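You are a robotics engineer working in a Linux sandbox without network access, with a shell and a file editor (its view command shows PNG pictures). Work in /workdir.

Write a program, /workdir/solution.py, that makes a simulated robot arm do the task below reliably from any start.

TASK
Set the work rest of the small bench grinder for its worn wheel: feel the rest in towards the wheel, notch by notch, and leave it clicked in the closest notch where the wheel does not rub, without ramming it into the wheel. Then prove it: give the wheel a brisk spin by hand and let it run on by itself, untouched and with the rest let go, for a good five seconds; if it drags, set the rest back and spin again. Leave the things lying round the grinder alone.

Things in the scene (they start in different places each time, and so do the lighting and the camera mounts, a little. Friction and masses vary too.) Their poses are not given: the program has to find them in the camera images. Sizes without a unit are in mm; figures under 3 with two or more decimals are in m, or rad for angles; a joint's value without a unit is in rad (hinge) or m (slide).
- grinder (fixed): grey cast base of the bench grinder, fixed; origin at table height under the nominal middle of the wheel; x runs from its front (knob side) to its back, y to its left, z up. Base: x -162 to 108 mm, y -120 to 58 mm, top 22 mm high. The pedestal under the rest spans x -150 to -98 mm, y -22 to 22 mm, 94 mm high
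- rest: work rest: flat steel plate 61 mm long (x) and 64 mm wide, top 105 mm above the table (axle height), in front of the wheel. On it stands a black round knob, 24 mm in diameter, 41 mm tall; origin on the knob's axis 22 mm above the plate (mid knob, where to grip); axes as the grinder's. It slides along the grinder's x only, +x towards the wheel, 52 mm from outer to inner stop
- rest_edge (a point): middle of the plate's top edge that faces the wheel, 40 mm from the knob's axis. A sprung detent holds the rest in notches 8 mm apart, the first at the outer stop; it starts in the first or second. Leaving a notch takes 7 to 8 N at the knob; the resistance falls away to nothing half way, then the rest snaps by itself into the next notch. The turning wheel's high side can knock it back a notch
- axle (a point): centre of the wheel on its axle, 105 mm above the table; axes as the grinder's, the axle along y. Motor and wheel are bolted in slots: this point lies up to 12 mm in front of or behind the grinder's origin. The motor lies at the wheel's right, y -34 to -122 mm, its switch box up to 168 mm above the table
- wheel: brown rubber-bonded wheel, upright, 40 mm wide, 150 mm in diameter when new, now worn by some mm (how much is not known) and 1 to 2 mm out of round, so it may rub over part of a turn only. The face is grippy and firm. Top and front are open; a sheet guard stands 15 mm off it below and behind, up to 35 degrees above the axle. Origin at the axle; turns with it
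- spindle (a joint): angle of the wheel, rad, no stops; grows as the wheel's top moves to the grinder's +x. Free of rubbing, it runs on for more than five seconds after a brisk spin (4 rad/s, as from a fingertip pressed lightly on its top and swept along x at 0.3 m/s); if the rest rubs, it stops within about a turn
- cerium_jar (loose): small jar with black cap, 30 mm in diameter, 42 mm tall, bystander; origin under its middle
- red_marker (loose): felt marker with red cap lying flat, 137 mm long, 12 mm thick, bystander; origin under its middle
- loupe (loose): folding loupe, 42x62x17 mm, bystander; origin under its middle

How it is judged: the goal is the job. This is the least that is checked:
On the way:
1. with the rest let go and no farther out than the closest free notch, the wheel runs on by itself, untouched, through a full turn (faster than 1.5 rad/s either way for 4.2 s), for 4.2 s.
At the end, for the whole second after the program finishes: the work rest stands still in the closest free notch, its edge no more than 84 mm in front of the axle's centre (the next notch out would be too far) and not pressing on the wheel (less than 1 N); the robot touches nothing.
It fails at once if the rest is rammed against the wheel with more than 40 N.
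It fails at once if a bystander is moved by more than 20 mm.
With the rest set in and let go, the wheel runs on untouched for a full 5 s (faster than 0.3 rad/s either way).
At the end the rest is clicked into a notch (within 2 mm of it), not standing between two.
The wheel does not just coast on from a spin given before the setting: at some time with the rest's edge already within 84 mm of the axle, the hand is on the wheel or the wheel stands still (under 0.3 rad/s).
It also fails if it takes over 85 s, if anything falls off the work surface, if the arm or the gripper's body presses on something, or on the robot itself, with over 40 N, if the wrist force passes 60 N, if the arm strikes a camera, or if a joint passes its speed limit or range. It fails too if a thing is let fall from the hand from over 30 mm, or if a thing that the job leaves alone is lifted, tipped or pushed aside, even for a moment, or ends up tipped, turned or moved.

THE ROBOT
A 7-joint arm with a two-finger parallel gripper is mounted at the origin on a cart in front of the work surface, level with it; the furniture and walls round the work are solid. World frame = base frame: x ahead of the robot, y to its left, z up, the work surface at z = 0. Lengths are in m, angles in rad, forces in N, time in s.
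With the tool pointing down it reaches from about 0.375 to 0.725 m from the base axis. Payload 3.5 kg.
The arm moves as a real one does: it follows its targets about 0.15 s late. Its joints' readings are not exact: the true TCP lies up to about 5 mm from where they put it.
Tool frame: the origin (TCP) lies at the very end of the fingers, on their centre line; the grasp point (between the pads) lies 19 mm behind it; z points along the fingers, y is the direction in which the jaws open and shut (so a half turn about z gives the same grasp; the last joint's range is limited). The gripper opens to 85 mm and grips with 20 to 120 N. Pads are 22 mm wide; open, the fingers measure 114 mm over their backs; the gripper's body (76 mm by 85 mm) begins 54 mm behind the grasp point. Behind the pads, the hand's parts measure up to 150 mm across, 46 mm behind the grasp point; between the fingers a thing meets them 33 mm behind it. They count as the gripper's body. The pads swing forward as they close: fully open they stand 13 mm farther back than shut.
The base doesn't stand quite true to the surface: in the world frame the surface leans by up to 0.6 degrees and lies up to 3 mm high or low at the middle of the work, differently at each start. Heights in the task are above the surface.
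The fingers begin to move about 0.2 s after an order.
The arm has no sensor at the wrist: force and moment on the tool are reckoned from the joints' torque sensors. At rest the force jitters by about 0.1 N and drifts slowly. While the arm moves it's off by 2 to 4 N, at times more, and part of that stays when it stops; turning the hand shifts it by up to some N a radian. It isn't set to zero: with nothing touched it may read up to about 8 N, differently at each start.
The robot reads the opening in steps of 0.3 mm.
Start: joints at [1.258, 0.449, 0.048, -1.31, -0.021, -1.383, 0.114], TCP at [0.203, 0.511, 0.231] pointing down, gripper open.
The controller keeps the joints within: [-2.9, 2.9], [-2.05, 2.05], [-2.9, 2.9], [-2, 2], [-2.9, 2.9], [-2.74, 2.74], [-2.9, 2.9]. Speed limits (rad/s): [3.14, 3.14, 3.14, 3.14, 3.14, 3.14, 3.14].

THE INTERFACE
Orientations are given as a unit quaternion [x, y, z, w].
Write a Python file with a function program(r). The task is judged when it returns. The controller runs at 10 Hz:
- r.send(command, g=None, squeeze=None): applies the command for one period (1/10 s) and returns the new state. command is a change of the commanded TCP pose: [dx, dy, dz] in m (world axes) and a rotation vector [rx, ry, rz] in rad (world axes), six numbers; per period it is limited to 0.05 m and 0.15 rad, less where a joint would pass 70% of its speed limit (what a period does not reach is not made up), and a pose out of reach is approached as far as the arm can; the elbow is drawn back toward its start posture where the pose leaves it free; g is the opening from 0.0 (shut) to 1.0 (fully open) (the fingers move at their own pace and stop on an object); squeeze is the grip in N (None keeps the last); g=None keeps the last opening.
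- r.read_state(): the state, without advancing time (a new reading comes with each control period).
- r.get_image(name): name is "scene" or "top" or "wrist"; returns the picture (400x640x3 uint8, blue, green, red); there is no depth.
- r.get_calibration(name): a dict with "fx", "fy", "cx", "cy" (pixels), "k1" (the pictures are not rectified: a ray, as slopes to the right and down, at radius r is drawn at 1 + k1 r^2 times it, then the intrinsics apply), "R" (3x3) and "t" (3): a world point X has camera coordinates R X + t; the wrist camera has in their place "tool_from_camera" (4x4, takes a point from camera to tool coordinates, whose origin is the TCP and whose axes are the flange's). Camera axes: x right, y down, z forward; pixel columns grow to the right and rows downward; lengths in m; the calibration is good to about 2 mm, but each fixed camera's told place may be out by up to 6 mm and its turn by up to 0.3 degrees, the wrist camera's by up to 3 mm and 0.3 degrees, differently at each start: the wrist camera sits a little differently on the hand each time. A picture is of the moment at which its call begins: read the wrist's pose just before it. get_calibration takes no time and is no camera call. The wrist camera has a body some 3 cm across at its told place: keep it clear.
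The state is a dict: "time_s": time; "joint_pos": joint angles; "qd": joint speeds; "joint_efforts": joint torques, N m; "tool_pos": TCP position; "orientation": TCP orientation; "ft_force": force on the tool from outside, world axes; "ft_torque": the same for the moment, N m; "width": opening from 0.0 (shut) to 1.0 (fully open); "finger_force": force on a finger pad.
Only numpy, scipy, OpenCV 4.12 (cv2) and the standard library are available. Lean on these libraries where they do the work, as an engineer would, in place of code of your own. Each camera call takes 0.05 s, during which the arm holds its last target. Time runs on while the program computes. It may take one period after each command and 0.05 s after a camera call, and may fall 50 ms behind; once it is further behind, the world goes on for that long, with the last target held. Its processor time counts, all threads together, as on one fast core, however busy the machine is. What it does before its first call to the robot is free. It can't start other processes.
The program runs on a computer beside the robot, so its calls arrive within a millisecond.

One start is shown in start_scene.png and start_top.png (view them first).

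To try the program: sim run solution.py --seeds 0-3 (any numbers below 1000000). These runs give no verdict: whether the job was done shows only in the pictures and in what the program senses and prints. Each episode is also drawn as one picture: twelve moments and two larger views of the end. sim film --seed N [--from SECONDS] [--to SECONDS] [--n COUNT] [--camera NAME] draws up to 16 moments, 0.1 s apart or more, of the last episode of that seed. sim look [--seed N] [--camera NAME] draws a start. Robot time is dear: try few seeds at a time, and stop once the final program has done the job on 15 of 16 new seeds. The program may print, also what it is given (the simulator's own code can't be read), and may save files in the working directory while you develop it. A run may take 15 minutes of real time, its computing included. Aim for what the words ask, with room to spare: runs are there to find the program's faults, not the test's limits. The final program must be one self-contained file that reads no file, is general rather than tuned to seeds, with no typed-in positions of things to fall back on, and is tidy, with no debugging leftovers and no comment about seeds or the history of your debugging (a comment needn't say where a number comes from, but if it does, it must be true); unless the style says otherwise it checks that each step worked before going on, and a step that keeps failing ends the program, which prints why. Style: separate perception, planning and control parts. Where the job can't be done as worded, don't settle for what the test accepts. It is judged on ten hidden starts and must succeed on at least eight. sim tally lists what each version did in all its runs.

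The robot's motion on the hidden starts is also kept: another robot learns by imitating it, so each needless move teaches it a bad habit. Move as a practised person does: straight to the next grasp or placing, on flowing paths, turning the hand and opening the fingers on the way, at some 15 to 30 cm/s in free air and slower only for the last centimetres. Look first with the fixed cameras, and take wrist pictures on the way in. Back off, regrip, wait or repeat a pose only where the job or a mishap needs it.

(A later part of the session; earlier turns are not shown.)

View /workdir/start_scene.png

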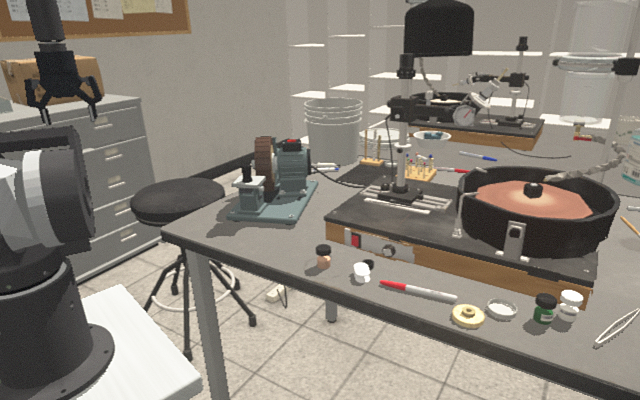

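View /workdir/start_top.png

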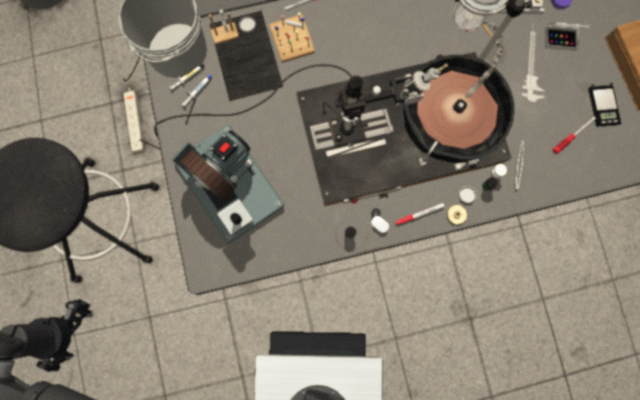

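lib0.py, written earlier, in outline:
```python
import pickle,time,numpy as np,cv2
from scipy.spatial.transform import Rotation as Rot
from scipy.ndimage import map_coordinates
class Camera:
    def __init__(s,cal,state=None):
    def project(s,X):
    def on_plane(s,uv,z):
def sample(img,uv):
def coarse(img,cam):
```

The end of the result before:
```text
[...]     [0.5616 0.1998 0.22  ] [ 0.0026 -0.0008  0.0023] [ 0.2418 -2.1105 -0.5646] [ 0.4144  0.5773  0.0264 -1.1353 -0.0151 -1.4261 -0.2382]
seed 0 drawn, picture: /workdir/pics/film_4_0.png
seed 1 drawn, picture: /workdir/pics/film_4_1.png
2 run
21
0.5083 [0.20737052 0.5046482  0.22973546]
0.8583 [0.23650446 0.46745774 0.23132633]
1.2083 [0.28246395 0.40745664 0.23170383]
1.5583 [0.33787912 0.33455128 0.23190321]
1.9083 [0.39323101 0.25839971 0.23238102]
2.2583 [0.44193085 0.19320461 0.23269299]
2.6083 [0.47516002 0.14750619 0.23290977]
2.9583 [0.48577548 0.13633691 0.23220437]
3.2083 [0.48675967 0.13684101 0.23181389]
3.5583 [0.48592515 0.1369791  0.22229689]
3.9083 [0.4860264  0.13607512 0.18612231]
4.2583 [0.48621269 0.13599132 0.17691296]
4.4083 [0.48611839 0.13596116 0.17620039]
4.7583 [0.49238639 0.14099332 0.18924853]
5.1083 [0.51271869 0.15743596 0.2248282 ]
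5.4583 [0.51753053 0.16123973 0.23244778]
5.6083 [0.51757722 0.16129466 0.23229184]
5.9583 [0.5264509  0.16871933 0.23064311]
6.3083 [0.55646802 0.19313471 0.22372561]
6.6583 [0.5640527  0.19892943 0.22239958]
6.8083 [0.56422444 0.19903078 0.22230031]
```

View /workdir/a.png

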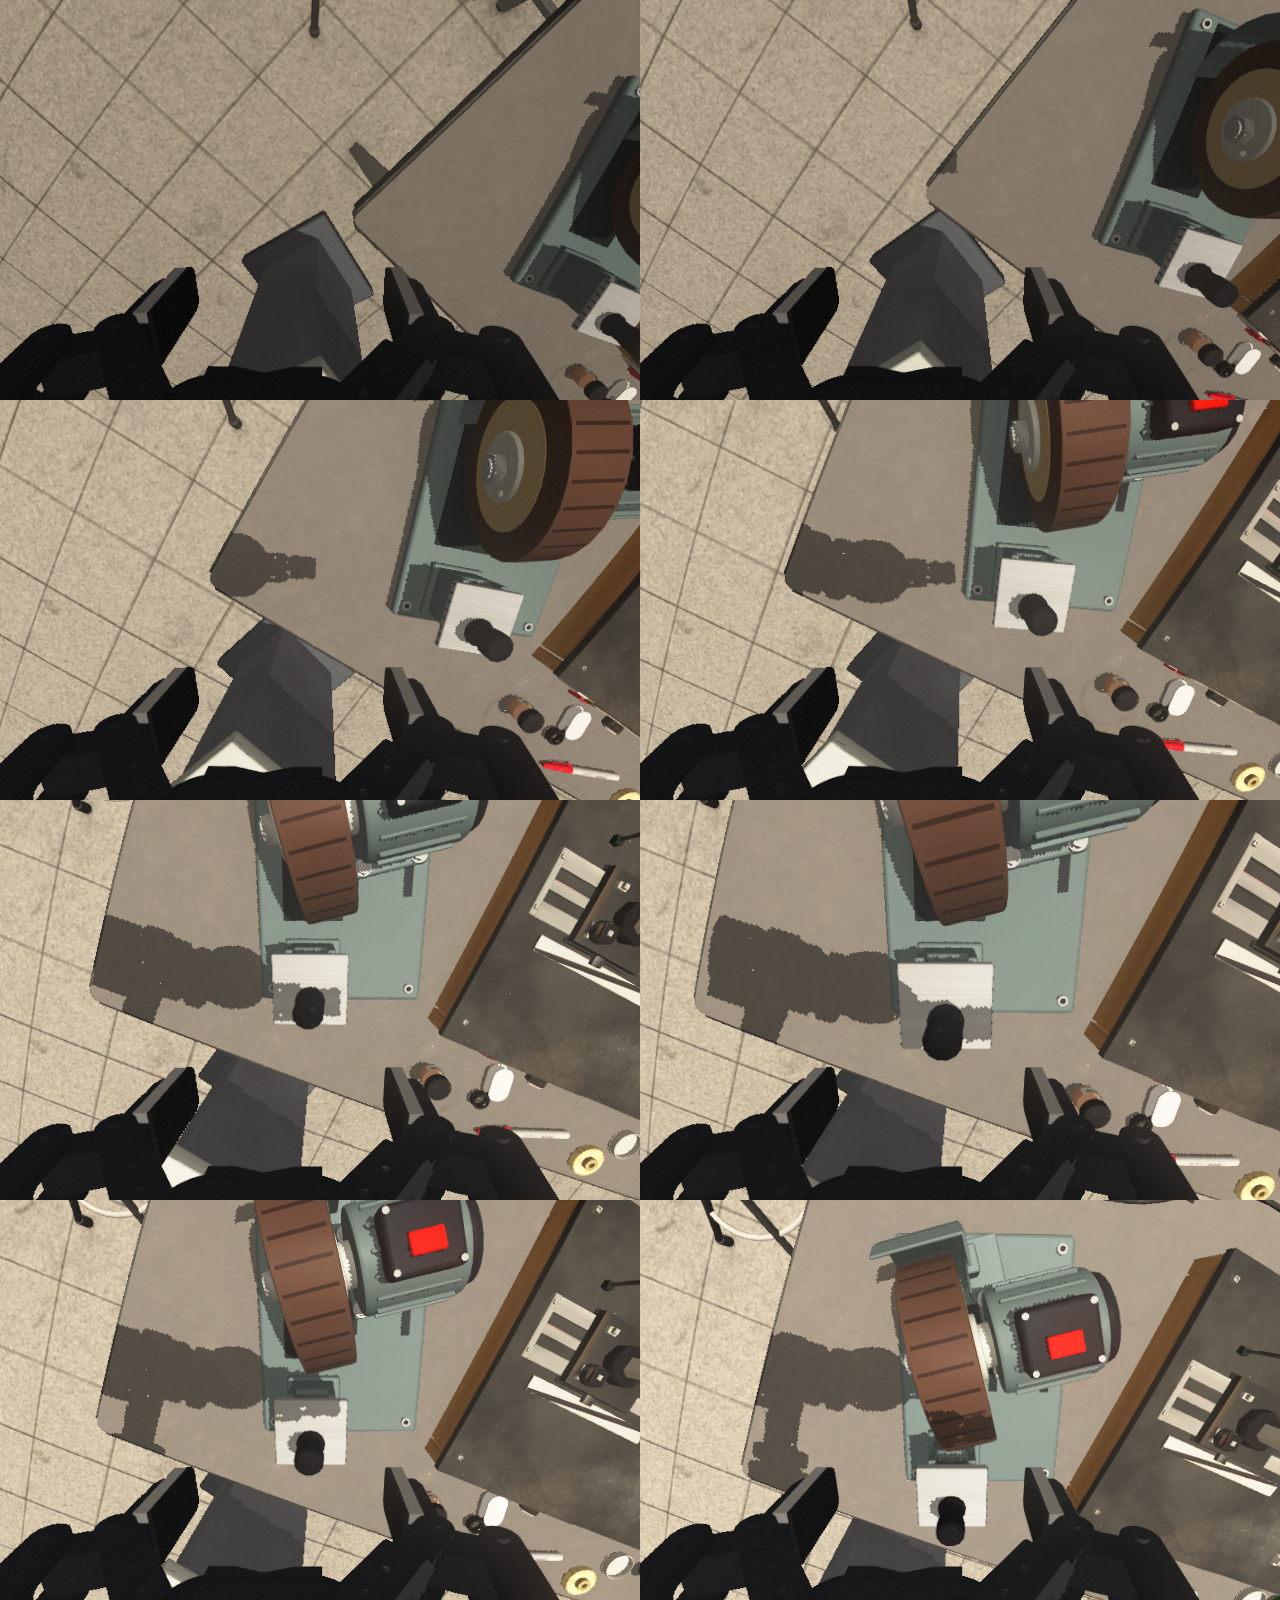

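```bash
cd /workdir; cat > ortho.py <<'E'
from lib0 import *
import glob
def ortho(img,cam,o,yaw,z,x0,x1,y0,y1,res=.0005):
    ex=np.array([np.cos(yaw),np.sin(yaw),0]);ey=np.array([-ex[1],ex[0],0])
    x,y=np.meshgrid(np.arange(x1,x0,-res),np.arange(y1,y0,-res),indexing='ij')
    X=np.r_[o[:2],z]+x[...,None]*ex+y[...,None]*ey
    uv=cam.project(X).astype(np.float32)
    return cv2.remap(img,uv[...,0],uv[...,1],cv2.INTER_CUBIC)
if __name__=='__main__':
  rows=[]
  for f in sorted(glob.glob('data/p1_*')):
    d=pickle.load(open(f,'rb'));w=d['w'];sc,yaw,ax,kn=d['coarse']
    rows.append(np.hstack([ortho(w[k][1],Camera(d['cwrist'],w[k][0]),kn,yaw,z,-.05,.28,-.13,.09) for k,z in [(8,.105),(20,.105),(20,.172)]]))
  cv2.imwrite('a.png',np.vstack(rows))
  cv2.imwrite('b.png',np.vstack([cv2.resize(w[k][1][:280,200:640],None,fx=2.5,fy=2.5,interpolation=cv2.INTER_CUBIC) for k in (4,12)]))
E
python3 ortho.py
```

View /workdir/a.png

View /workdir/b.png

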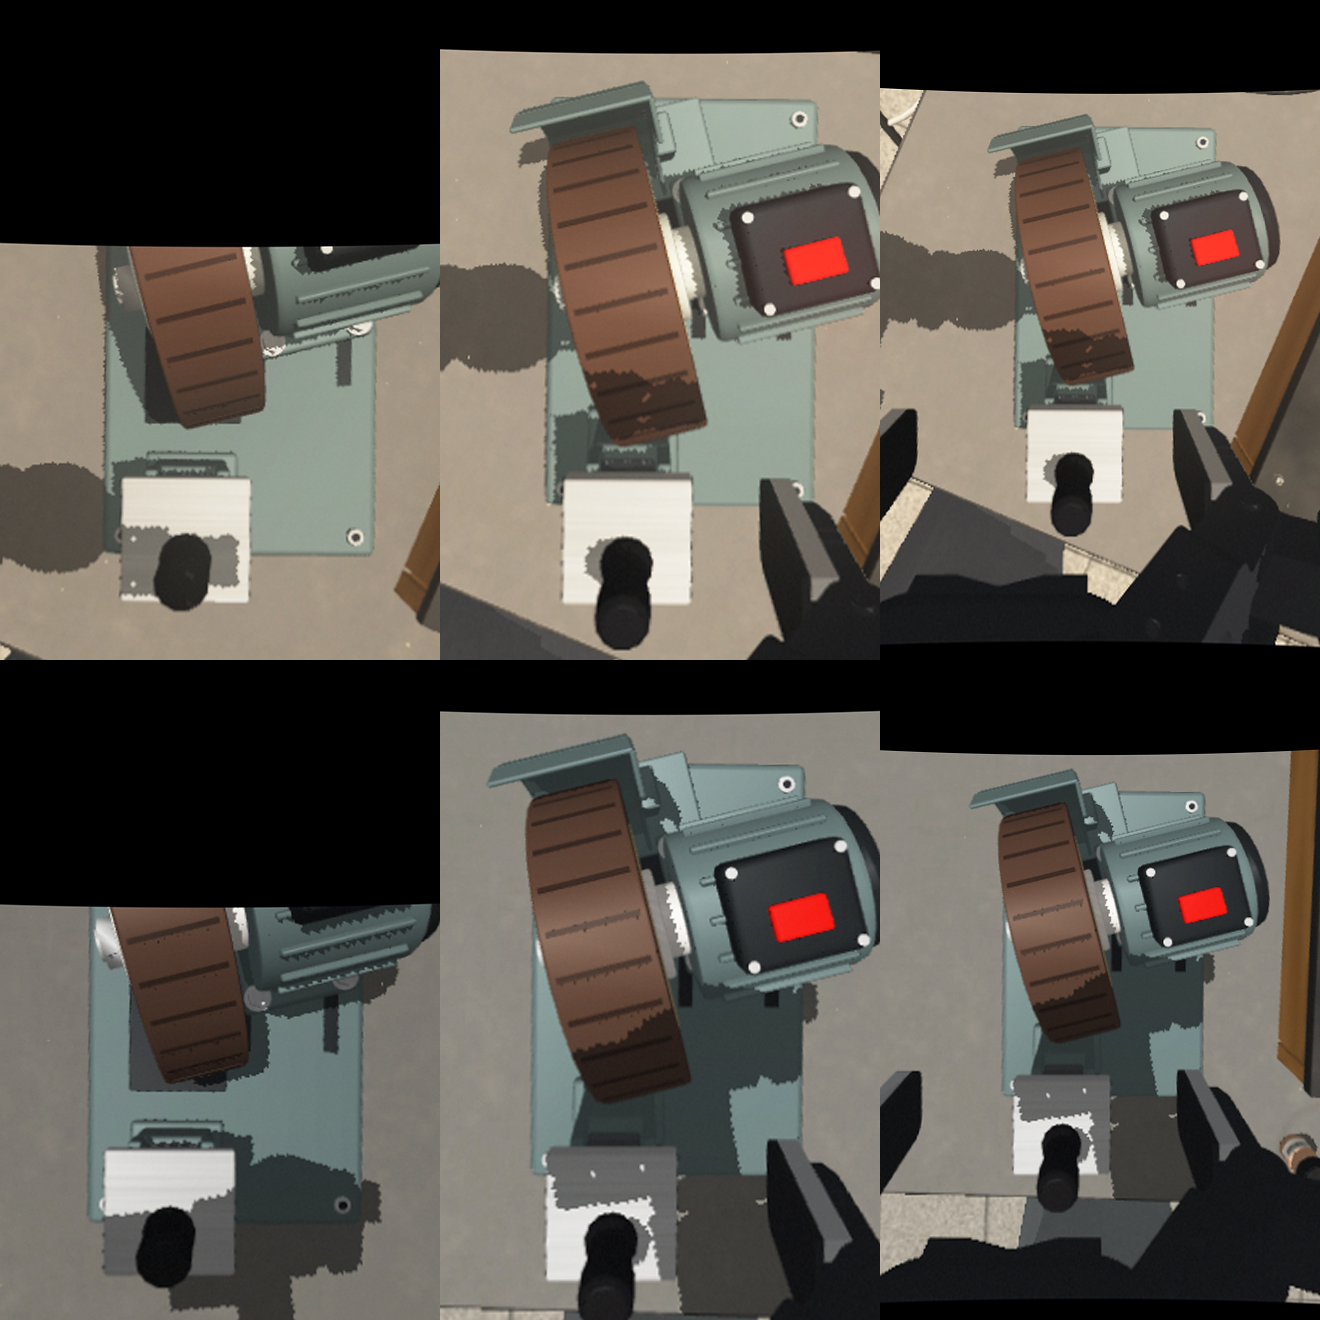

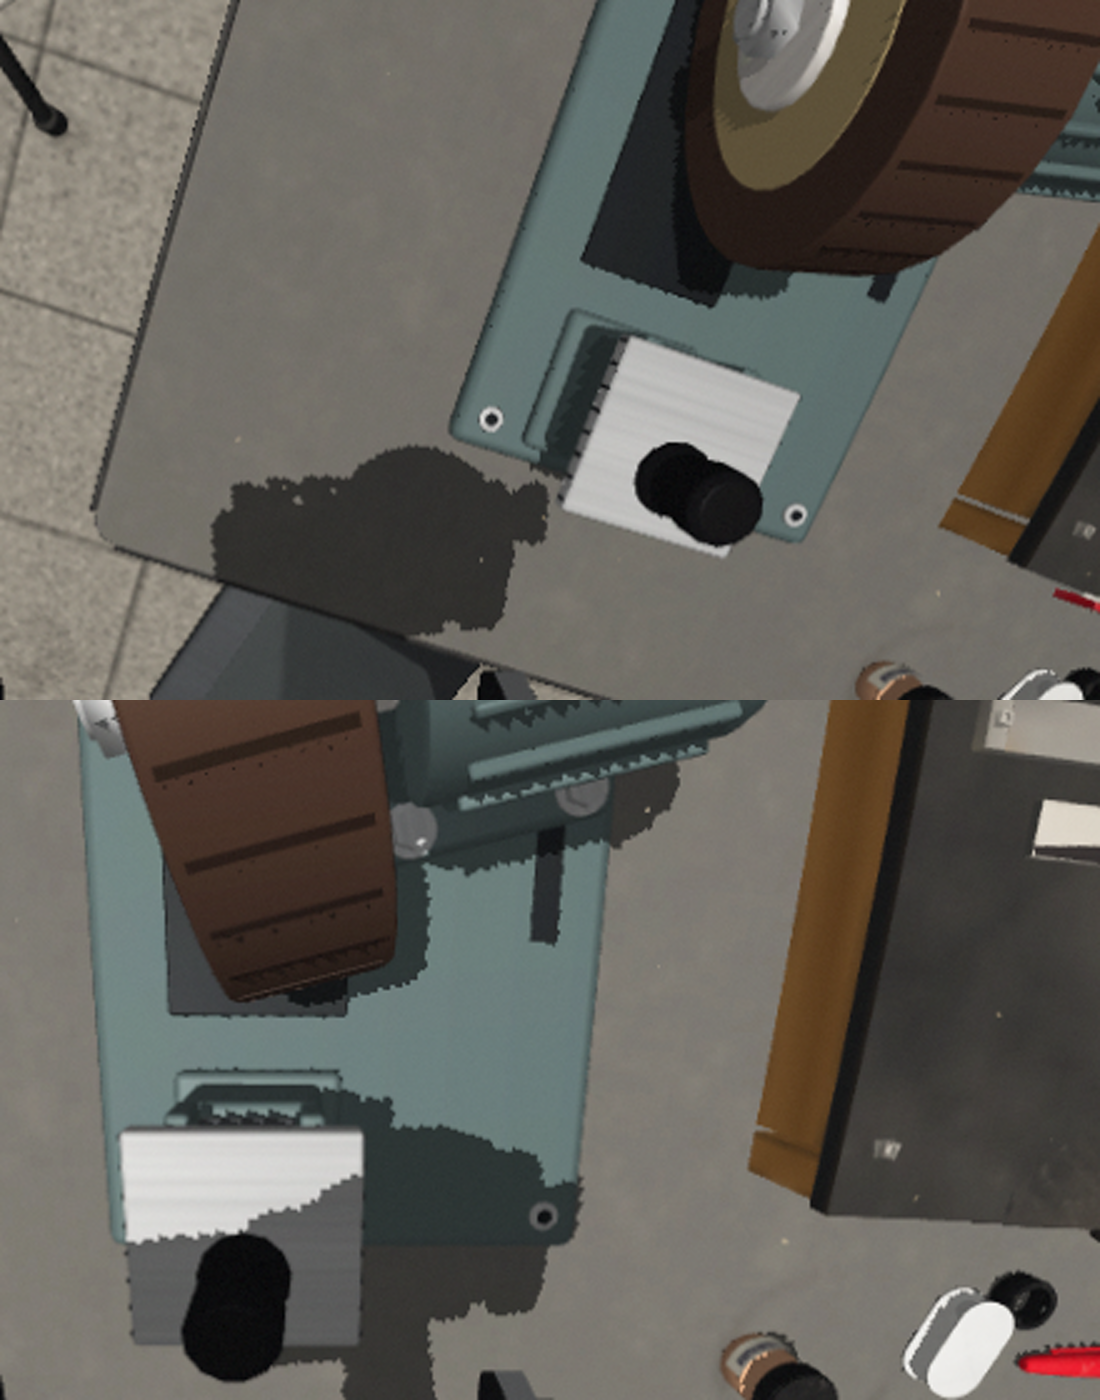

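```bash
cd /workdir; cat > lib1.py <<'E'
from lib0 import *
from scipy.optimize import least_squares, minimize
def axes(t): return np.array([[np.cos(t),np.sin(t),0],[-np.sin(t),np.cos(t),0],[0,0,1]])
def plate_outline():
    u=np.linspace(-1,1,14)[:,None]*0.9
    mid=np.array([0.040-0.0305,0,0]); hx,hy=np.array([.0305,0,0]),np.array([0,.032,0])
    P=np.vstack([mid+hx+u*hy,mid-hx+u*hy,mid+hy+u*hx,mid-hy+u*hx])
    N=np.repeat([[1,0,0],[-1,0,0],[0,1,0],[0,-1,0]],14,0)
    keep=~((N[:,0]<0)&(abs(P[:,1])<.016))
    return P[keep],N[keep]
def fit_rest(views,knob,yaw,search=True):
    P,N=plate_outline()
    logs=[(np.log(cv2.GaussianBlur(cv2.cvtColor(im,cv2.COLOR_BGR2GRAY).astype(np.float32),(0,0),.7)+8),cam) for im,cam in views]
    def contrast(o,t,d,logs=logs):
        X=np.asarray(o)[...,None,None,:]+np.stack([P-d*N,P+d*N])@axes(t)
        tot=0
        for L,cam in logs:
            v=sample(L,cam.project(X)); tot=tot+np.tanh((v[...,0,:]-v[...,1,:])/.5).mean(-1)
        return tot/len(logs)
    g=np.arange(-.016,.0161,.002); G=knob+np.stack(np.meshgrid(g,g,[0]),-1).reshape(-1,3)
    ts=yaw+np.radians([-5,-2.5,0,2.5,5])
    sc=np.array([contrast(G,t,.0025,logs[-1:]) for t in ts]); i,j=np.unravel_index(sc.argmax(),sc.shape)
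    p=np.r_[G[j],ts[i]]
    for d in (.002,.0009):
        res=minimize(lambda p:-contrast(p[:3],p[3],d),p,method='Nelder-Mead',options=dict(initial_simplex=p+np.vstack([np.zeros(4),np.diag([1,1,2,15])*d]),xatol=1e-4,fatol=1e-3,maxfev=120))
        p=res.x
    return p,-res.fun
def brown_mask(im):
    b,g,r=cv2.split(cv2.GaussianBlur(im,(0,0),.8).astype(np.float32))
    return ((r>1.27*g+1)&(r<2.1*g)&(g<1.62*b)).astype(np.uint8)
A=np.linspace(0,2*np.pi,72,endpoint=False); D=np.stack([np.cos(A),np.sin(A)])
def rims(p):
    c=np.stack([np.cos(A)*p[4],0*A,np.sin(A)*p[4]],-1)
    return p[:3]+np.vstack([c+[0,.02,0],c-[0,.02,0]])@axes(p[3])
def fit_wheel(views,axle,yaw):
    p0=np.r_[axle,yaw,.072]; out=[]
    for im,cam in views:
        m=cv2.morphologyEx(brown_mask(im),cv2.MORPH_OPEN,np.ones((3,3),np.uint8))
        roi=np.zeros_like(m); cv2.fillConvexPoly(roi,cv2.convexHull(cam.project(rims(p0)).astype(np.int32)),1)
        n,lab=cv2.connectedComponents(m); k=np.bincount(lab[(roi>0)&(m>0)],minlength=2).argmax()
        c=max(cv2.findContours((lab==k).astype(np.uint8),cv2.RETR_EXTERNAL,cv2.CHAIN_APPROX_NONE)[0],key=len)[:,0]
        c=c[(c>2).all(1)&(c<[637,397]).all(1)][::5]
        out.append((c,cam))
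    def resid(p):
        rs=[]
        for c,cam in out:
            h=cv2.convexHull(cam.project(rims(p)).astype(np.float32),returnPoints=False)[:,0]
            H=cam.project(rims(p)[h]); e=np.roll(H,-1,0)-H; n=np.stack([e[:,1],-e[:,0]],1)/np.linalg.norm(e,axis=1)[:,None]
            rs.append((c@n.T-(H*n).sum(1)).max(1)+.5)
        return np.concatenate(rs+[[(p[2]-axle[2])/.0005]])
    p=p0
    for s in (5,1):
        res=least_squares(resid,p,loss='cauchy',f_scale=s,x_scale=[.001,.001,.001,.015,.001],max_nfev=15,xtol=1e-4,ftol=1e-3); p=res.x
    return p,np.mean(abs(res.fun)<1.5),out
E
cat > t1.py <<'E'
from lib1 import *
import glob
np.set_printoptions(precision=4,suppress=True)
rows=[]
for f in sorted(glob.glob('data/p1_*')):
    d=pickle.load(open(f,'rb'));w=d['w'];sc,yaw,ax,kn=d['coarse']
    V=[(i,Camera(d['cwrist'],s)) for s,i in w]
    for ks in [(4,),(5,),(6,),(8,),(12,),(20,),(4,5),(4,5,6),(4,6,8)]:
        t=time.time();p,s=fit_rest([V[k] for k in ks],np.r_[kn[:2],.105],yaw);print(ks,p*[1e3,1e3,1e3,57.3],round(s,2),round(time.time()-t,3))
    for ks in [(4,),(3,4),(4,5),(4,6),(3,4,5,6),(8,20),(4,8,20)]:
        t=time.time();q,s,o=fit_wheel([V[k] for k in ks],np.r_[ax[:2],p[2]],yaw);print(ks,q*[1e3,1e3,1e3,57.3,1e3],round(s,2),round(time.time()-t,3),axes(p[3])@(q[:3]-p[:3])*1e3,57.3*(q[3]-p[3]))
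    ims=[]
    for k in (3,4,6,20):
        im=V[k][0].copy(); im[brown_mask(im)>0,1]+=40
        for u in V[k][1].project(np.vstack([rims(q),p[:3]+plate_outline()[0]@axes(p[3])])): cv2.circle(im,tuple(np.round(u).astype(int)),0,(255,0,255),-1)
        ims.append(im[:,200:])
    rows.append(np.hstack(ims))
cv2.imwrite('a.png',np.vstack(rows))
E
python3 t1.py
```

View /workdir/a.png

```text
(4,) [487.1535 135.6576 104.9261  38.1285] 0.58 0.089
(5,) [486.8461 135.4811 104.4173  38.4176] 0.66 0.086
(6,) [486.4244 135.4123 104.7261  38.6619] 0.54 0.07
(8,) [486.4881 135.511  105.5529  38.6478] 0.55 0.08
(12,) [486.1115 136.1614 104.7207  37.0709] 0.46 0.071
(20,) [485.7476 134.2079 104.1884  38.5802] 0.57 0.053
(4, 5) [486.9691 135.6656 105.0077  38.264 ] 0.62 0.07
(4, 5, 6) [486.8075 135.6483 105.2401  38.42  ] 0.58 0.088
(4, 6, 8) [486.6318 135.5815 105.4965  38.5965] 0.54 0.08
(4,) [601.8152 197.123  105.4601  34.0826  51.0772] 0.28 0.053 [128.4153 -23.7505  -0.0364] -4.513968185923475
(3, 4) [684.2918 147.9126 -33.9316  40.1833  89.619 ] 0.34 0.108 [ 162.181  -113.6612 -139.4282] 1.586822472975022
(4, 5) [595.1785 201.3886 116.4994  33.3219  48.1964] 0.22 0.087 [125.8889 -16.2766  11.0028] -5.274630980717438
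(4, 6) [596.6909 221.5055 115.5881  52.4263  63.7004] 0.57 0.086 [139.6198  -1.4969  10.0916] 13.829792924635555
(3, 4, 5, 6) [595.6223 219.9558 116.5783  51.9109  62.3791] 0.49 0.139 [137.8179  -2.0416  11.0818] 13.314383433473346
(8, 20) [599.4279 224.902  107.3562  52.4363  68.0506] 0.8 0.066 [143.8777  -0.5495   1.8596] 13.839810577122673
(4, 8, 20) [599.3154 224.2715 110.9131  52.1474  67.8476] 0.58 0.099 [143.3964  -0.9722   5.4165] 13.550864888890906
(4,) [470.3024 177.8104 108.6714  17.6622] 0.62 0.052
(5,) [469.4227 177.7133 108.5928  17.4676] 0.71 0.048
(6,) [469.2726 177.6386 108.3768  17.7111] 0.61 0.047
(8,) [469.1698 177.5613 107.7087  17.9399] 0.55 0.049
(12,) [469.0409 177.0784 108.1791  18.1817] 0.56 0.049
(20,) [473.9795 178.0226 111.8291  19.5853] 0.36 0.049
(4, 5) [469.9369 177.9976 109.4082  17.5811] 0.65 0.065
(4, 5, 6) [469.81   177.8005 109.1201  17.7022] 0.62 0.074
(4, 6, 8) [469.758  177.6973 109.1406  17.9194] 0.57 0.074
(4,) [611.7057 222.5578 109.1307  31.7154  71.9104] 0.6 0.048 [148.8644  -0.9865  -0.0099] 13.795973066611792
(3, 4) [612.1944 222.6543 109.0243  31.37    72.2599] 0.59 0.086 [149.3592  -1.045   -0.1163] 13.450602664660234
(4, 5) [611.7397 222.2863 108.7753  31.7811  71.9349] 0.61 0.087 [148.8133  -1.2553  -0.3654] 13.861758556855266
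(4, 6) [612.26   221.9103 107.9291  31.2218  72.1758] 0.72 0.073 [149.1926  -1.7731  -1.2116] 13.302397806635465
(3, 4, 5, 6) [612.3824 222.0616 108.0099  31.3691  72.2805] 0.66 0.126 [149.3557  -1.6668  -1.1307] 13.449740499412083
(8, 20) [611.2968 222.0193 102.7114  31.7291  72.7369] 0.56 0.071 [148.3097  -1.3731  -6.4292] 13.80972494777655
(4, 8, 20) [611.6864 221.5547 107.6878  31.1902  71.7445] 0.55 0.087 [148.5375  -1.935   -1.4528] 13.270842875520573
```

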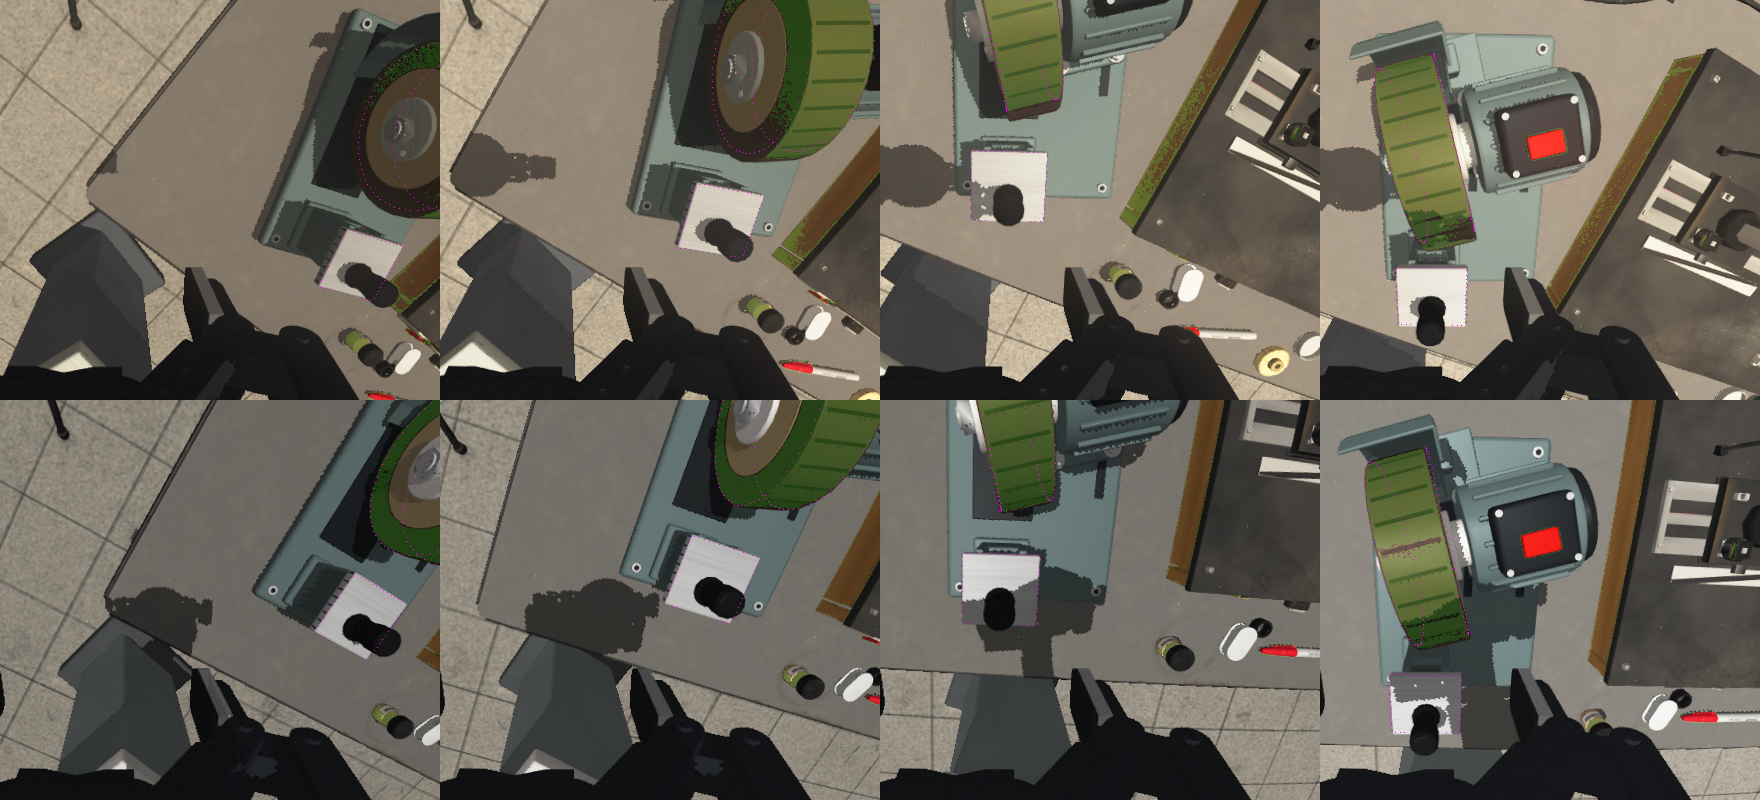

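```bash
cd /workdir; python3 -c "
from lib1 import *
import glob
rows=[]
for f in sorted(glob.glob('data/p1_*')):
    d=pickle.load(open(f,'rb'));w=d['w']
    ims=[]
    for k in (3,4,6):
        im=cv2.GaussianBlur(w[k][1],(0,0),.8).astype(np.float32);b,g,r=cv2.split(im)
        ims.append(np.clip(((r-g)/(r+g+6)+.1)*500,0,255)[:,200:])
    rows.append(np.hstack(ims))
    im=w[4][1];print([im[y,x].tolist() for x,y in [(490,150),(520,130),(600,50),(560,150),(430,150),(510,100),(600,220),(300,150),(450,90)]])
cv2.imwrite('a.png',np.vstack(rows).astype(np.uint8))
"
```

View /workdir/a.png

```text
[[31, 37, 44], [28, 35, 44], [38, 46, 68], [43, 55, 76], [133, 145, 133], [47, 69, 81], [29, 32, 36], [121, 138, 153], [32, 33, 34]]
[[180, 181, 182], [109, 113, 94], [40, 48, 67], [103, 110, 113], [52, 53, 44], [24, 28, 37], [30, 56, 80], [106, 112, 115], [41, 38, 36]]
```

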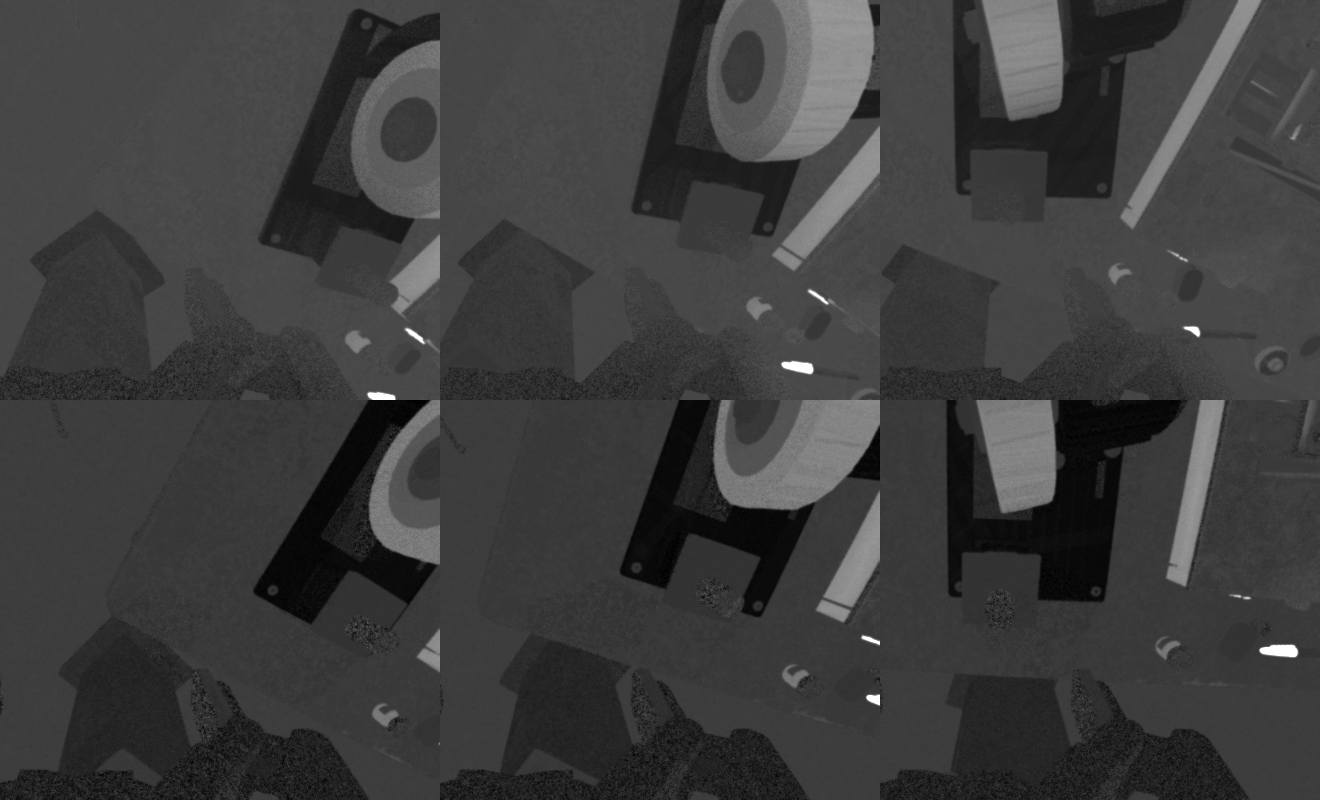

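```bash
cd /workdir; cat > lib2.py <<'E'
from lib1 import *
from scipy.interpolate import CubicHermiteSpline
def chroma(im):
    b,g,r=cv2.split(cv2.GaussianBlur(im.astype(np.float32),(0,0),.8)); return (r-g)/(r+g+6)
def fit_wheel(views,axle,yaw,rest):
    full=lambda p:np.r_[p[:2],axle[2],p[2:]]
    p0=np.r_[axle[:2],yaw,.072]; out=[]
    for im,cam in views:
        ch=chroma(im); ref=np.median(sample(ch,cam.project(rest[:3]+plate_outline()[0]*.8@axes(rest[3]))))
        m=cv2.morphologyEx((ch>ref+.07).astype(np.uint8),cv2.MORPH_OPEN,np.ones((3,3),np.uint8))
        roi=np.zeros_like(m); cv2.fillConvexPoly(roi,cv2.convexHull(cam.project(rims(full(p0))).astype(np.int32)),1)
        n,lab=cv2.connectedComponents(m); k=np.bincount(lab[(roi>0)&(m>0)],minlength=2).argmax()
        c=max(cv2.findContours((lab==k).astype(np.uint8),cv2.RETR_EXTERNAL,cv2.CHAIN_APPROX_NONE)[0],key=len)[:,0]
        c=c[(c>2).all(1)&(c<[637,397]).all(1)][::5]
        out.append((c,cam))
    def resid(p):
        rs=[];X=rims(full(p))
        for c,cam in out:
            uv=cam.project(X)
            H=uv[cv2.convexHull(uv.astype(np.float32),returnPoints=False)[:,0]]; e=np.roll(H,-1,0)-H; n=np.stack([e[:,1],-e[:,0]],1)/np.linalg.norm(e,axis=1)[:,None]
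            rs.append((c@n.T-(H*n).sum(1)).max(1)+.5)
        return np.concatenate(rs)
    p=p0
    for s in (5,1):
        res=least_squares(resid,p,loss='cauchy',f_scale=s,x_scale=[.001,.001,.015,.001],max_nfev=15,xtol=1e-4,ftol=1e-3); p=res.x
    return full(p),np.mean(abs(res.fun)<1.5),out
def down(y): return Rot.from_euler('z',y)*Rot.from_euler('x',np.pi)
class Arm:
    def __init__(a,r):
        a.r=r;a.s=r.read_state();a.p=a.s['tool_pos'].copy();a.R=Rot.from_quat(a.s['orientation']);a.v=np.zeros(3);a.log=[];a.tag=''
    def step(a,p=None,R=None,g=None,sq=None):
        p=a.p if p is None else np.array(p); R=a.R if R is None else R
        a.s=a.r.send(np.r_[p-a.p,(R*a.R.inv()).as_rotvec()],g,sq); a.v=(p-a.p)*10;a.p,a.R=p,R; a.log.append((a.tag,p,a.s))
    def glide(a,p,T,v=np.zeros(3),R=None,g=None):
        n=round(T*10); sp=CubicHermiteSpline([0,n/10],[a.p,p],[a.v,v]);R0=a.R;rv=((R0 if R is None else R)*R0.inv()).as_rotvec()
        for i in range(1,n+1):
            u=i/n;a.step(sp(i/10),Rot.from_rotvec(rv*u*u*(3-2*u))*R0,g); yield i
    def go(a,*k,**kw):
        for _ in a.glide(*k,**kw): pass
    def wait(a,n,**kw):
        for _ in range(n): a.step(**kw)
    def view(a):
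        s=a.r.read_state(); return a.r.get_image('wrist'),Camera(a.r.get_calibration('wrist'),s)
E
sed -i 's/from lib1/from lib2/; s/fit_wheel(\[V\[k\] for k in ks\],np.r_\[ax\[:2\],p\[2\]\],yaw)/fit_wheel([V[k] for k in ks],np.r_[ax[:2],p[2]],yaw,p)/' t1.py; python3 t1.py | grep '\] [-0-9]*\.[0-9]\{6\}'
cat > probe2.py <<'E'
import sys; sys.path.insert(0,'/workdir')
from lib2 import *
def program(r):
    np.set_printoptions(precision=2,suppress=True,linewidth=200)
    a=Arm(r); d={'top':r.get_image('top'),'ctop':r.get_calibration('top')}
    sc,yaw,ax,kn=coarse(d['top'],Camera(d['ctop']))
    V=[]
    for i in a.glide(np.r_[kn[:2],.21],2.4,v=[0,0,-.06],R=down(yaw),g=.65):
        if i in (15,18,23): V.append(a.view())
    p,s=fit_rest(V,np.r_[kn[:2],.105],yaw); E=axes(p[3])
    off=a.s['tool_pos']
    a.go(p[:3]+[0,0,.014],1.0,R=down(p[3])); 
    q,s2,_=fit_wheel(V,np.r_[ax[:2],p[2]],yaw,p); W=axes(q[3])
    print(s,s2,E@(q[:3]-p[:3])*1e3,np.degrees(q[3]-p[3]),q[4]*1e3)
    a.wait(4); off=a.s['tool_pos']-a.p; print('off',off*1e3)
    a.go(a.p-off,.3);a.wait(3)
    f0=a.s['ft_force'].copy(); n0=len(a.log); o=a.s['tool_pos'].copy(); c0=a.p.copy()
    a.wait(10,g=0,sq=40); V.append(a.view())
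    for i in range(70):
        a.step(a.p+E[0]*.0008)
        if (a.s['ft_force']-f0)@E[0]<-17: break
    a.wait(4);V.append(a.view())
    for i in range(16): a.step(a.p-E[0]*.0008)
    a.wait(4);V.append(a.view())
    a.wait(7,g=.6);V.append(a.view())
    for t,c,s in a.log[n0:]: print(f"{s['time_s']:.2f}",E@(c-c0)*1e3,E@(s['tool_pos']-o)*1e3,E@(s['ft_force']-f0),round(s['width']*85,1),round(s['finger_force'],1))
    d.update(V=V,log=a.log,p=p,q=q,n0=n0,f0=f0)
    pickle.dump(d,open(f'/workdir/data/p2_{time.time_ns()}.pkl','wb'))
E
sim run probe2.py --seeds 0
```

```text
(4,) [604.6388 191.6664 105.4965  29.6503  46.0645] 0.15 0.073 [127.2183 -29.7766   0.    ] -8.94621089414552
(3, 4) [595.5068 206.4399 105.4965  82.7115  59.1262] 0.15 0.079 [129.2964 -12.5334   0.    ] 44.11497935486116
(4, 5) [600.6887 205.2815 105.4965  36.6014  59.0185] 0.27 0.092 [132.624  -16.6712   0.    ] -1.9950769502709231
(4, 6) [598.2055 223.6248 105.4965  52.4393  73.8473] 0.68 0.086 [142.1256  -0.7853   0.    ] 13.842775506604568
(3, 4, 5, 6) [600.0508 209.3049 105.4965  39.8046  62.5223] 0.21 0.132 [134.6352 -13.1286   0.    ] 1.2080835580494098
(8, 20) [597.3919 222.1542 105.4965  52.3198  72.3745] 0.93 0.087 [140.5723  -1.4272   0.    ] 13.723256253119342
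(4, 8, 20) [597.58   222.1843 105.4965  52.2384  72.6276] 0.74 0.111 [140.7381  -1.521    0.    ] 13.641887710397057
(4,) [611.8078 223.4449 109.1406  32.3033  73.1779] 0.62 0.062 [149.2345  -0.1738   0.    ] 14.383866939086886
(3, 4) [612.2575 223.4076 109.1406  31.5671  73.4582] 0.6 0.084 [149.6509  -0.3476   0.    ] 13.64768253104092
(4, 5) [611.5819 223.1999 109.1406  32.3338  73.1401] 0.62 0.096 [148.9443  -0.3374   0.    ] 14.41440463071452
(4, 6) [611.6621 222.7122 109.1406  32.1408  72.8158] 0.7 0.082 [148.8705  -0.8262   0.    ] 14.221455625079217
(3, 4, 5, 6) [612.0037 222.9985 109.1406  32.0675  73.3591] 0.66 0.152 [149.2836  -0.6588   0.    ] 14.14810961808503
(8, 20) [610.7039 221.065  109.1406  31.1929  72.8241] 0.73 0.075 [147.452   -2.0987   0.    ] 13.27349765222901
(4, 8, 20) [611.2754 221.6231 109.1406  31.2538  72.006 ] 0.61 0.096 [148.1675  -1.7435   0.    ] 13.33439382361932
seed 0: ran (15.08 s, 0.08 s of it while the program computed)
  peaks (forces smoothed over 0.04 s; joint_speed as a share of its limit): {'wrist_N': 34.09, 'joint_speed': 0.14}
  printed:
    0.59748774766922 0.6587677725118484 [149.85  -0.92   0.  ] 13.926261008134304 73.95050798275139
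    off [ 0.57  0.47 -0.09]
    4.78 [0. 0. 0.] [-0.01  0.02  0.02] [ 0.05 -0.01 -0.1 ] 55.3 0.0
    4.88 [0. 0. 0.] [-0.01  0.02  0.04] [ 0.04  0.01 -0.08] 55.3 0.0
    4.98 [0. 0. 0.] [0.01 0.01 0.06] [ 0.02  0.01 -0.3 ] 42.0 0.0
    5.08 [0. 0. 0.] [-0.    0.01  0.06] [ 0.01 -0.01 -0.18] 27.1 0.0
    5.18 [0. 0. 0.] [0.05 0.61 0.27] [-0.55  0.65  1.66] 21.8 43.8
    5.28 [0. 0. 0.] [0.04 0.61 0.25] [-0.72  1.28  2.88] 21.8 43.8
    5.38 [0. 0. 0.] [0.04 0.59 0.24] [-0.69  1.89  3.57] 21.8 43.9
    5.48 [0. 0. 0.] [0.04 0.58 0.24] [-0.8   2.19  4.05] 21.8 44.0
    5.58 [0. 0. 0.] [0.05 0.56 0.24] [-0.89  2.57  4.55] 21.8 44.0
    5.68 [0. 0. 0.] [0.05 0.57 0.23] [-0.99  2.94  5.12] 21.8 44.1
    5.83 [0.8 0.  0. ] [0.05 0.56 0.22] [-0.94  3.6   6.07] 21.8 44.2
    5.93 [1.6 0.  0. ] [0.05 0.54 0.19] [-0.91  3.92  9.49] 21.8 44.4
    6.03 [2.4 0.  0. ] [0.03 0.55 0.19] [-0.85  4.24  8.58] 21.8 44.5
    6.13 [3.2 0.  0. ] [0.03 0.55 0.26] [-1.16  4.03  3.15] 21.8 44.1
    6.23 [4. 0. 0.] [0.21 0.54 0.28] [-4.6   3.9   3.69] 21.8 43.9
    6.33 [4.8 0.  0. ] [0.35 0.53 0.27] [-7.12  4.75  5.94] 21.8 44.1
    6.43 [5.6 0.  0. ] [1.21 0.5  0.28] [-5.88  4.35  5.27] 21.8 44.2
    6.53 [6.4 0.  0. ] [2.47 0.5  0.3 ] [-3.99  3.99  3.53] 21.8 44.0
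    6.63 [7.2 0.  0. ] [3.74 0.47 0.33] [-2.21  4.64  2.39] 21.8 43.9
    6.73 [8. 0. 0.] [5.33 0.45 0.35] [-0.33  4.56  0.3 ] 21.8 43.7
    6.83 [8.8 0.  0. ] [8.06 0.4  0.32] [-1.46  4.93  1.43] 21.8 43.7
    6.93 [9.6 0.  0. ] [8.06 0.39 0.32] [-1.47  5.84  2.79] 21.8 43.9
    7.03 [10.4  0.   0. ] [8.11 0.38 0.32] [-3.47  5.65  4.1 ] 21.8 44.0
    7.13 [11.2  0.   0. ] [8.25 0.38 0.29] [-6.6   6.57  7.22] 21.8 44.3
    7.23 [12.  0.  0.] [8.42 0.38 0.26] [-8.38  6.8   8.87] 21.8 44.5
    7.33 [12.8  0.   0. ] [9.55 0.37 0.28] [-6.2   5.12  6.37] 21.8 44.4
    7.43 [13.6  0.   0. ] [10.84  0.33  0.31] [-3.45  4.04  4.75] 21.8 44.3
    7.53 [14.4  0.   0. ] [12.11  0.31  0.34] [-0.19  4.64  3.9 ] 21.8 44.1
    7.63 [15.2  0.   0. ] [14.29  0.31  0.37] [-0.05  4.79  2.55] 21.8 44.0
    7.73 [16.  0.  0.] [16.04  0.3   0.38] [2.41 4.85 2.14] 21.8 43.7
    7.83 [16.8  0.   0. ] [16.07  0.27  0.34] [0.66 5.19 4.68] 21.8 43.9
    7.93 [17.6  0.   0. ] [16.06  0.26  0.34] [0.87 5.32 4.74] 21.8 44.1
    8.03 [18.4  0.   0. ] [16.04  0.24  0.35] [0.07 5.39 5.3 ] 21.8 44.2
    8.13 [19.2  0.   0. ] [16.19  0.22  0.33] [-3.13  5.82  8.13] 21.8 44.4
    8.23 [20.  0.  0.] [16.34  0.21  0.3 ] [-6.66  5.73 10.73] 21.8 44.6
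    8.33 [20.8  0.   0. ] [17.13  0.22  0.31] [-6.12  5.05 10.75] 21.8 44.6
    8.43 [21.6  0.   0. ] [18.44  0.2   0.35] [-4.38  5.1   8.35] 21.8 44.5
    8.53 [22.4  0.   0. ] [19.73  0.18  0.37] [-1.24  5.3   6.35] 21.8 44.4
    8.63 [23.2  0.   0. ] [21.17  0.17  0.39] [-1.3   4.56  5.03] 21.8 44.3
    8.73 [24.  0.  0.] [23.93  0.14  0.41] [3.73 4.44 2.31] 21.8 43.8
    8.83 [24.8  0.   0. ] [24.08  0.13  0.37] [-0.47  5.12  6.08] 21.8 44.1
    8.93 [25.6  0.   0. ] [24.07  0.13  0.38] [-0.83  5.26  6.18] 21.8 44.2
    9.03 [26.4  0.   0. ] [24.03  0.11  0.37] [-1.61  4.85  6.35] 21.8 44.3
    9.13 [27.2  0.   0. ] [24.18  0.1   0.36] [-5.22  5.26  8.82] 21.8 44.5
    9.23 [28.  0.  0.] [24.3   0.1   0.32] [-8.17  5.34 11.36] 21.8 44.7
    9.33 [28.8  0.   0. ] [24.99  0.08  0.34] [-6.67  5.46 11.02] 21.8 44.8
    9.43 [29.6  0.   0. ] [26.31  0.08  0.36] [-5.12  5.16  8.26] 21.8 44.7
    9.53 [30.4  0.   0. ] [27.62  0.06  0.4 ] [-1.8   4.1   6.61] 21.8 44.5
    9.63 [31.2  0.   0. ] [28.85  0.03  0.42] [-1.56  4.41  5.95] 21.8 44.4
    9.73 [32.  0.  0.] [31.8   0.02  0.46] [3.97 2.6  1.92] 21.8 43.8
    9.83 [32.8  0.   0. ] [31.94  0.01  0.41] [-0.61  3.1   6.98] 21.8 44.2
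    9.93 [33.6  0.   0. ] [31.91  0.01  0.41] [-1.24  3.17  7.63] 21.8 44.3
    10.03 [34.4  0.   0. ] [31.91 -0.01  0.43] [-2.05  3.48  7.27] 21.8 44.4
    10.13 [35.2  0.   0. ] [31.97 -0.    0.4 ] [-4.96  4.15 10.81] 21.8 44.7
    10.23 [36.  0.  0.] [32.02 -0.    0.36] [-8.53  3.99 12.93] 21.8 44.9
    10.33 [36.8  0.   0. ] [32.06 -0.03  0.33] [-11.74   4.21  15.52] 21.8 45.2
    10.43 [37.6  0.   0. ] [32.11 -0.03  0.31] [-15.15   4.59  17.71] 21.8 45.4
    10.53 [38.4  0.   0. ] [32.14 -0.03  0.27] [-18.65   5.32  19.95] 21.8 45.6
    10.63 [38.4  0.   0. ] [32.19 -0.06  0.27] [-21.24   5.37  22.42] 21.8 45.9
    10.73 [38.4  0.   0. ] [32.21 -0.04  0.26] [-22.09   5.4   22.92] 21.8 45.9
    10.83 [38.4  0.   0. ] [32.2  -0.03  0.26] [-22.38   5.46  23.54] 21.8 46.0
    10.93 [38.4  0.   0. ] [32.21 -0.05  0.24] [-22.68   5.57  24.09] 21.8 46.0
    11.08 [37.6  0.   0. ] [32.21 -0.05  0.23] [-23.19   5.5   24.78] 21.8 46.1
    11.18 [36.8  0.   0. ] [32.21 -0.04  0.22] [-23.4    5.42  24.76] 21.8 46.2
    11.28 [36.  0.  0.] [32.15 -0.05  0.24] [-20.12   5.8   24.2 ] 21.8 46.2
    11.38 [35.2  0.   0. ] [32.1  -0.05  0.25] [-17.24   6.27  22.71] 21.8 46.1
    11.48 [34.4  0.   0. ] [32.07 -0.04  0.27] [-14.11   6.28  20.33] 21.8 45.9
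    11.58 [33.6  0.   0. ] [32.04 -0.06  0.3 ] [-10.66   6.69  18.58] 21.8 45.7
    11.68 [32.8  0.   0. ] [31.98 -0.05  0.31] [-7.69  6.85 17.02] 21.8 45.5
    11.78 [32.  0.  0.] [31.94 -0.06  0.33] [-4.21  6.76 14.97] 21.8 45.3
    11.88 [31.2  0.   0. ] [31.9  -0.05  0.34] [-1.03  6.83 12.89] 21.8 45.1
    11.98 [30.4  0.   0. ] [31.91 -0.07  0.34] [-0.25  6.85 12.61] 21.8 45.0
    12.08 [29.6  0.   0. ] [31.94 -0.04  0.35] [-0.2   6.65 12.61] 21.8 45.0
    12.18 [28.8  0.   0. ] [31.89 -0.04  0.36] [ 2.74  6.24 10.16] 21.8 44.7
    12.28 [28.  0.  0.] [31.82 -0.02  0.38] [5.61 6.21 8.38] 21.8 44.5
    12.38 [27.2  0.   0. ] [31.71 -0.01  0.4 ] [8.27 6.02 7.05] 21.8 44.3
    12.48 [26.4  0.   0. ] [30.79 -0.01  0.38] [7.97 5.5  8.47] 21.8 44.4
    12.58 [25.6  0.   0. ] [29.53  0.02  0.37] [6.01 5.8  9.8 ] 21.8 44.5
    12.68 [25.6  0.   0. ] [28.36  0.05  0.35] [ 3.21  5.41 10.58] 21.8 44.7
    12.78 [25.6  0.   0. ] [27.87  0.04  0.35] [ 3.24  6.3  11.33] 21.8 44.7
    12.88 [25.6  0.   0. ] [27.73  0.04  0.36] [ 3.21  6.32 11.39] 21.8 44.7
    12.98 [25.6  0.   0. ] [27.67  0.03  0.35] [ 2.92  6.16 11.62] 21.8 44.7
    13.13 [25.6  0.   0. ] [27.63  0.03  0.34] [ 3.17  6.21 11.58] 21.8 44.7
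    13.23 [25.6  0.   0. ] [27.63  0.03  0.36] [ 3.18  6.18 11.57] 21.8 44.7
    13.33 [25.6  0.   0. ] [26.03 -2.03 -0.65] [-1.34 -0.    0.86] 34.8 0.0
    13.43 [25.6  0.   0. ] [25.57 -3.11 -0.97] [-1.1   0.98  0.9 ] 49.7 0.0
    13.53 [25.6  0.   0. ] [25.53 -3.03 -0.95] [-0.87  1.49  0.69] 51.0 0.0
    13.63 [25.6  0.   0. ] [25.61 -1.83 -0.54] [-0.52 -1.27 -0.09] 51.0 0.0
    13.73 [25.6  0.   0. ] [25.56 -0.22 -0.27] [ 1.05 -0.91 -0.16] 51.0 0.0
seed 0 drawn, picture: /workdir/pics/film_5_0.png
1 run
```

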